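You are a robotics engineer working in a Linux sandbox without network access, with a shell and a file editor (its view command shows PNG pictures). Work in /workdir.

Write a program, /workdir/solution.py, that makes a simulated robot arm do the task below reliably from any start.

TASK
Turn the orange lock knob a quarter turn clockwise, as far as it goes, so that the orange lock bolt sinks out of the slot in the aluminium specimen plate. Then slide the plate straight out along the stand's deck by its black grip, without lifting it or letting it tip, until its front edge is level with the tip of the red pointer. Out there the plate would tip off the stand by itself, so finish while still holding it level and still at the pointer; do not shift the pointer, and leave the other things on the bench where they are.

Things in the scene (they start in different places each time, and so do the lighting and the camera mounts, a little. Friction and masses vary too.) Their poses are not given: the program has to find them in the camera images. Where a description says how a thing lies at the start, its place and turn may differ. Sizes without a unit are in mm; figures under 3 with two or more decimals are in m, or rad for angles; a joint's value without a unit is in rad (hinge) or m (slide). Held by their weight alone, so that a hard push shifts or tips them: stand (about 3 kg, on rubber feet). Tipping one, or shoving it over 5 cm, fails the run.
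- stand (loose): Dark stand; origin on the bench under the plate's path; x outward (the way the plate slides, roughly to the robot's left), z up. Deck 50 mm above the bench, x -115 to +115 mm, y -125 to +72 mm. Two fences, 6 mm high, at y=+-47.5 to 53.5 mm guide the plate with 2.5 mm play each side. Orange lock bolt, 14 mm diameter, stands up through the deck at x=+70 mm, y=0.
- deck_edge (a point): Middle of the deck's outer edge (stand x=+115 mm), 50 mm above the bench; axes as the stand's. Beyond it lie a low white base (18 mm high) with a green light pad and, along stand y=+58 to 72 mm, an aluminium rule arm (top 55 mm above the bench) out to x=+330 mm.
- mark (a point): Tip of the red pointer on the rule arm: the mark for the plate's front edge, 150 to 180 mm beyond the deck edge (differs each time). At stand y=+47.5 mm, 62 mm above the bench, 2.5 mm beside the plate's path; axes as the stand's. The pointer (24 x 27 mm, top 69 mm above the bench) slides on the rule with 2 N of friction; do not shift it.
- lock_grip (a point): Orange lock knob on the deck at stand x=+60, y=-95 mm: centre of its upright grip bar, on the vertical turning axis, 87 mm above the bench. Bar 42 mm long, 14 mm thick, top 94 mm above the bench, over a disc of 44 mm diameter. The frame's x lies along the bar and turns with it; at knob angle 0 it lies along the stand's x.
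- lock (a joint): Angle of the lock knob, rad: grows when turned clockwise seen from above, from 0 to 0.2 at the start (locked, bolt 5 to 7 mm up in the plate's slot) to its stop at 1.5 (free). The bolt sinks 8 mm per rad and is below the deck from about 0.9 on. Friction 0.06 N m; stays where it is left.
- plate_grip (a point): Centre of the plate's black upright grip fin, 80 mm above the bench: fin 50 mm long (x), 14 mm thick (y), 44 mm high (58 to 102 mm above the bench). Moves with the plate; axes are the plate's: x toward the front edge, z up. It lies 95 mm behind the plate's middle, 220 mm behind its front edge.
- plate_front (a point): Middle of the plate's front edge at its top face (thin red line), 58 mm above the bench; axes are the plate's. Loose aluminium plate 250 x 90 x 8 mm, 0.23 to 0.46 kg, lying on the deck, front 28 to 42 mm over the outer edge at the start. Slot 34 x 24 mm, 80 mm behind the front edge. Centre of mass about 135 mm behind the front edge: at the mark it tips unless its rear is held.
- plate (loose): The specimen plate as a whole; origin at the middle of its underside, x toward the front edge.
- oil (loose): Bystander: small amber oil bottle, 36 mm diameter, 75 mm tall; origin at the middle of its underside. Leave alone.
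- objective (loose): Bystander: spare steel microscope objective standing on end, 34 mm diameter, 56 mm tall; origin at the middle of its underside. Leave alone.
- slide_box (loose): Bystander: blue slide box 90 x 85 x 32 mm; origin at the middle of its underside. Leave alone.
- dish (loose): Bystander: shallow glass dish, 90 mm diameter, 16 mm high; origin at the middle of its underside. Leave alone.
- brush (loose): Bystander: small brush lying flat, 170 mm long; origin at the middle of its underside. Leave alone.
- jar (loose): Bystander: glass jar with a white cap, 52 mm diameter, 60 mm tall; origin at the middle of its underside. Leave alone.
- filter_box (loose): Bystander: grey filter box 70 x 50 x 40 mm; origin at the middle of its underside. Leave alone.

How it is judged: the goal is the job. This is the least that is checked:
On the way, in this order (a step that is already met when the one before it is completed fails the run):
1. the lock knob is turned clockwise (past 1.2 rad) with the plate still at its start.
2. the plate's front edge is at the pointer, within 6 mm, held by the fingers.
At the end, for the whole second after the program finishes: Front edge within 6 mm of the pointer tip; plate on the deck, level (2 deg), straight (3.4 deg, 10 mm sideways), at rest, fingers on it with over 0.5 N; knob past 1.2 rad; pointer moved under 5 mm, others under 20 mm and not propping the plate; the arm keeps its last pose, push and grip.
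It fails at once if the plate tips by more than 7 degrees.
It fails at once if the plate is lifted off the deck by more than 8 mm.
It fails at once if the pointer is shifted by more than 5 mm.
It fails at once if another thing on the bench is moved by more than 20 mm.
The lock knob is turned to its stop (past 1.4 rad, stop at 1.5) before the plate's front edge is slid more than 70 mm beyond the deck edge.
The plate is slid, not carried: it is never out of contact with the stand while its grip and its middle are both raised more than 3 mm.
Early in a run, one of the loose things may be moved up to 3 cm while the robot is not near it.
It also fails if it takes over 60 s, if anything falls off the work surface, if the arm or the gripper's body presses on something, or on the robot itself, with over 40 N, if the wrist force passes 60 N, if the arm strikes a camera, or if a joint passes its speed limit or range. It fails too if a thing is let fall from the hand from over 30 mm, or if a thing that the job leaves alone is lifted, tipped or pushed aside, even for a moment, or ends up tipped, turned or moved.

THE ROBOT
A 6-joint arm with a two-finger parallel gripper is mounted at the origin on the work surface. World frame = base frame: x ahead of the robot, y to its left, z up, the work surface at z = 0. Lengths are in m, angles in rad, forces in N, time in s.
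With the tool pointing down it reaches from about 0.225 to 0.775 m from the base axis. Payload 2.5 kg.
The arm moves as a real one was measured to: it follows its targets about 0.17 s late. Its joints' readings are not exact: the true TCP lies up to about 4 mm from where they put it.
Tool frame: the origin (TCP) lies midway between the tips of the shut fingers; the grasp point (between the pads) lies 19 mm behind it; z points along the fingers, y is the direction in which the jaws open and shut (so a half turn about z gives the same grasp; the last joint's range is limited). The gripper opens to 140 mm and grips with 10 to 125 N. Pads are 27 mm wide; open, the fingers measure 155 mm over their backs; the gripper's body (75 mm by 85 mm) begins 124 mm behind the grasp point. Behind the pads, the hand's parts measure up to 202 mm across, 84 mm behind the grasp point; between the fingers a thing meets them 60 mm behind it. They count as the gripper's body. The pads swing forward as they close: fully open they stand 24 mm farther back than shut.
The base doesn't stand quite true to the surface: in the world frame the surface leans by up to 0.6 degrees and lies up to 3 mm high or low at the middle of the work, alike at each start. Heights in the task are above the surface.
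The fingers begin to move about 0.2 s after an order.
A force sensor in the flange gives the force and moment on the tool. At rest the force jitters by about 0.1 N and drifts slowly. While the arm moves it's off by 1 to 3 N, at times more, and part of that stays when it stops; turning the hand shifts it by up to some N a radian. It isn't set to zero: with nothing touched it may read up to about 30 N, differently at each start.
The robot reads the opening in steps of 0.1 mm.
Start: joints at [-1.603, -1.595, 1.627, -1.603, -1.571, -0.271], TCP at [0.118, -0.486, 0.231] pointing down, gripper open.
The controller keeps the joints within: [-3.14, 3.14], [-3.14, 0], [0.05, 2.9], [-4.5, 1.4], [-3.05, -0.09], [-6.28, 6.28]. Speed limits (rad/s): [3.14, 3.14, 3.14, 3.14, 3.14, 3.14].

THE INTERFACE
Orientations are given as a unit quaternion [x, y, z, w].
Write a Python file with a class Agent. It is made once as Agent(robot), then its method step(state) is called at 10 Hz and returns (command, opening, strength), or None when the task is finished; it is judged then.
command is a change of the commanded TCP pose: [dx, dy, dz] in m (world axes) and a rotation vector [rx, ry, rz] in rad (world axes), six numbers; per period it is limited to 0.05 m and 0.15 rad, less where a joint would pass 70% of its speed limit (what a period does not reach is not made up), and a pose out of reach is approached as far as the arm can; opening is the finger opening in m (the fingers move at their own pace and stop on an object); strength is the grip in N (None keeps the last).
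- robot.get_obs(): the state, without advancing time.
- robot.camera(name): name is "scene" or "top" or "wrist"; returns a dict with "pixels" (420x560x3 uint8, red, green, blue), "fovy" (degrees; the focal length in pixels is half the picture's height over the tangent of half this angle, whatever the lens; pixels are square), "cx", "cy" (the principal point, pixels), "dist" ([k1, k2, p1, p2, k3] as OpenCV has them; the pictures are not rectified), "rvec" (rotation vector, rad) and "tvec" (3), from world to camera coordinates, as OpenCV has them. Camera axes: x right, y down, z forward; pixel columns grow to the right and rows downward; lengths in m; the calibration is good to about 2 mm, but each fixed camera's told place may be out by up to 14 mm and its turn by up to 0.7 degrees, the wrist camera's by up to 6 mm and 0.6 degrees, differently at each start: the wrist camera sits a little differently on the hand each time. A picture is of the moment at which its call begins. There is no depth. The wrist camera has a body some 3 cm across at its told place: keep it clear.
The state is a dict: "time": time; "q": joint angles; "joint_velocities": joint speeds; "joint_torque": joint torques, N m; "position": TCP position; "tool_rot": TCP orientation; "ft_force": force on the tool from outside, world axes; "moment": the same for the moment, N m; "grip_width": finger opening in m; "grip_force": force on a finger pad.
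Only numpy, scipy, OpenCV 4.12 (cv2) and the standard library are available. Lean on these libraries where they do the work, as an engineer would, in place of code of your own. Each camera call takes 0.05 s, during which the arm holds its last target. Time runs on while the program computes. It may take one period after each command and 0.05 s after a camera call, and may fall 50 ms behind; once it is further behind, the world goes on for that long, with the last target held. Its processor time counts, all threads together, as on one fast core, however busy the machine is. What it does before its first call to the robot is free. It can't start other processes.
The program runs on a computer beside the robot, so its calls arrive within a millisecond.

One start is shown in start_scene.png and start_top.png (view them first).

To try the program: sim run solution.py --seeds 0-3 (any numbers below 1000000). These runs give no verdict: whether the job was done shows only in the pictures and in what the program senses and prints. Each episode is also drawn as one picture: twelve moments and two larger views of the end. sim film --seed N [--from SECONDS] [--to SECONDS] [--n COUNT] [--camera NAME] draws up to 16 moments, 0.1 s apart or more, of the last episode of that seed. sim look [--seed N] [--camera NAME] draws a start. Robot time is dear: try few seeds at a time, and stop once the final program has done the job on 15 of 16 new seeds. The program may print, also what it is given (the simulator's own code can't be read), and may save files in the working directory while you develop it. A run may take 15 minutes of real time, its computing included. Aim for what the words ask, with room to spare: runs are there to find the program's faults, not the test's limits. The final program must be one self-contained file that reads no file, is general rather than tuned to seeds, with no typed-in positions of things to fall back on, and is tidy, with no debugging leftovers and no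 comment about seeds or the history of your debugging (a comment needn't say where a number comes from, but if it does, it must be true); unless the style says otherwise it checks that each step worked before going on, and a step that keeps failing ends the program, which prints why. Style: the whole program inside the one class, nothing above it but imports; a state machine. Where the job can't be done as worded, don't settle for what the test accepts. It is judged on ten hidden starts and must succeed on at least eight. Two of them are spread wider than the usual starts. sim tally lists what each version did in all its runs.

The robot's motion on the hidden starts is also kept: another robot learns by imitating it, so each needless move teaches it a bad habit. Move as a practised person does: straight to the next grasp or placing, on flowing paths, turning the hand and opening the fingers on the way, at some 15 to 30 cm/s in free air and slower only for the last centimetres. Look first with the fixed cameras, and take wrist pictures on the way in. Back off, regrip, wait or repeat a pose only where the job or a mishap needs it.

View /workdir/start_scene.png

View /workdir/start_top.png

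```bash
cd /workdir; ls -la; sim --help; sim run --help; sim look --help; sim film --help; nproc; python3 -V
```

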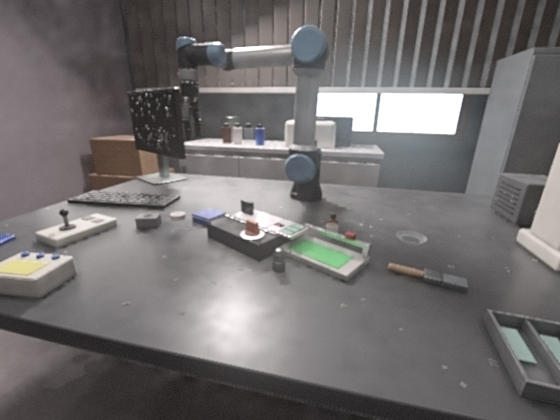

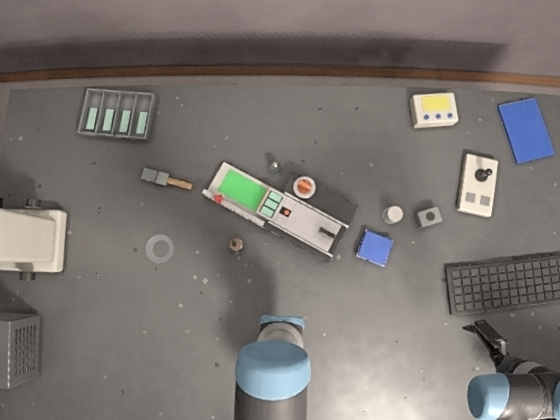

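```text
total 600
drwxr-xr-x  3 agent agent   4096 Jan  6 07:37 .
drwxr-xr-x 23 root  root    4096 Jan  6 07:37 ..
drwxr-xr-x  2 agent agent   4096 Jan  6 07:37 pics
-rw-r--r--  1 agent agent 291212 Jan  1  1970 start_scene.png
-rw-r--r--  1 agent agent 304287 Jan  1  1970 start_top.png
usage: sim [-h] {run,look,film,tally} ...

positional arguments:
  {run,look,film,tally}

options:
  -h, --help            show this help message and exit
usage: sim run [-h] [--seeds SEEDS] [--film] program

positional arguments:
  program

options:
  -h, --help     show this help message and exit
  --seeds SEEDS
  --film
usage: sim look [-h] [--seed SEED] [--camera CAMERA]

options:
  -h, --help       show this help message and exit
  --seed SEED
  --camera CAMERA
usage: sim film [-h] [--seed SEED] [--from START] [--to STOP] [--n N]
                [--camera CAMERA]

options:
  -h, --help       show this help message and exit
  --seed SEED
  --from START
  --to STOP
  --n N
  --camera CAMERA
4
Python 3.13.15
```

```bash
cd /workdir; mkdir -p data; cat > grab.py <<'E'
import numpy as np, pickle, time, os
class Agent:
    def __init__(s, robot):
        s.r=robot
    def step(s, st):
        d={n:s.r.camera(n) for n in ("top","scene","wrist")}
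        d['st']=st
        n=len([f for f in os.listdir('/workdir/data') if f.startswith('g')])
        pickle.dump(d,open(f'/workdir/data/g{time.time():.3f}.pkl','wb'))
        print(st)
        for n in ("top","scene","wrist"): print(n,{k:v for k,v in d[n].items() if k!='pixels'})
        return None
E
sim run grab.py --seeds 0-1; ls data pics; sim tally; sim look --seed 2 --camera top
```

```text
seed 0: ran (1.45 s)
  peaks (forces smoothed over 0.04 s; joint_speed as a share of its limit): {'wrist_N': 0.03, 'joint_speed': 0.0}
  printed:
    {'time': 0.0, 'q': array([-1.603296, -1.5945  ,  1.6272  , -1.6035  , -1.5708  , -0.271308]), 'joint_velocities': array([ 0.00029213, -0.00051414, -0.0012436 ,  0.00024613, -0.00109267,
            0.00039352]), 'joint_torque': array([-1.63226952e-01, -2.26097322e+01, -2.37047475e+01, -2.68355213e+00,
           -3.12701571e-02,  1.59665947e-02]), 'position': array([ 0.11827504, -0.48581835,  0.23119886]), 'tool_rot': array([ 7.86303040e-01, -6.17841023e-01, -3.93031564e-07,  2.56743920e-06]), 'ft_force': array([ 3.23529288,  5.62669748, -9.38698347]), 'moment': array([ 0.19573822, -0.02249643,  0.05526941]), 'grip_force': 0.0, 'grip_width': 0.14003000000000002}
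    top {'fovy': 57.53166180883163, 'cx': 281.93668045988073, 'cy': 210.29744701023006, 'dist': array([-0.10656448,  0.        ,  0.        ,  0.        ,  0.        ]), 'rvec': array([ 2.13512266, -2.16306772,  0.1523832 ]), 'tvec': array([-0.01553746,  0.51243565,  1.15349129])}
    scene {'fovy': 74.0, 'cx': 279.7548035016549, 'cy': 211.295668387674, 'dist': array([-0.01360471,  0.        ,  0.        ,  0.        ,  0.        ]), 'rvec': array([ 1.34333299,  1.72471543, -1.10361007]), 'tvec': array([ 0.12291744, -0.11892094,  1.29834188])}
    wrist {'fovy': 65.18114111322261, 'cx': 279.87785648256875, 'cy': 208.9818232992225, 'dist': array([-0.00107261,  0.        ,  0.        ,  0.        ,  0.        ]), 'rvec': array([-0.36732486,  3.07071545,  0.36194868]), 'tvec': array([0.02519176, 0.45559136, 0.57709663])}
seed 1: ran (1.45 s)
  peaks (forces smoothed over 0.04 s; joint_speed as a share of its limit): {'wrist_N': 0.03, 'joint_speed': 0.0}
  printed:
    {'time': 0.0, 'q': array([-1.603296, -1.5945  ,  1.6272  , -1.6035  , -1.5708  , -0.271296]), 'joint_velocities': array([-0.00024819, -0.00013325, -0.00112836,  0.0005388 ,  0.00041087,
            0.00107528]), 'joint_torque': array([-1.54546419e-01, -2.26622234e+01, -2.36849355e+01, -2.67760745e+00,
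            1.29639039e-02,  3.72315250e-02]), 'position': array([ 0.11827504, -0.48581835,  0.23119886]), 'tool_rot': array([ 7.86299333e-01, -6.17845741e-01, -3.93016159e-07,  2.56744156e-06]), 'ft_force': array([ 0.67448199, -5.78585158, -2.43194005]), 'moment': array([0.02306516, 0.00253732, 0.02089193]), 'grip_force': 0.0, 'grip_width': 0.14003000000000002}
    top {'fovy': 57.53166180883163, 'cx': 281.93668045988073, 'cy': 210.29744701023006, 'dist': array([-0.10656448,  0.        ,  0.        ,  0.        ,  0.        ]), 'rvec': array([ 2.11758409, -2.16121772,  0.15179637]), 'tvec': array([0.01230753, 0.49824406, 1.16695325])}
    scene {'fovy': 74.0, 'cx': 279.7548035016549, 'cy': 211.295668387674, 'dist': array([-0.01360471,  0.        ,  0.        ,  0.        ,  0.        ]), 'rvec': array([ 1.35176623,  1.67181392, -1.10537137]), 'tvec': array([ 0.099805  , -0.12633771,  1.28938816])}
    wrist {'fovy': 65.18114111322261, 'cx': 279.87785648256875, 'cy': 208.9818232992225, 'dist': array([-0.00107261,  0.        ,  0.        ,  0.        ,  0.        ]), 'rvec': array([-0.36732486,  3.07071545,  0.36194868]), 'tvec': array([0.02519004, 0.45559055, 0.57709907])}
2 run
data:
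g1799221064.158.pkl
g1799221064.329.pkl

pics:
version 1, grab.py: 2 runs, on seeds 0-1; peak wrist force 0 N, highest fall 0 mm, largest shift of a thing to be left alone 0 mm
The program as it stands hasn't run.
picture: /workdir/pics/look_1.png
```

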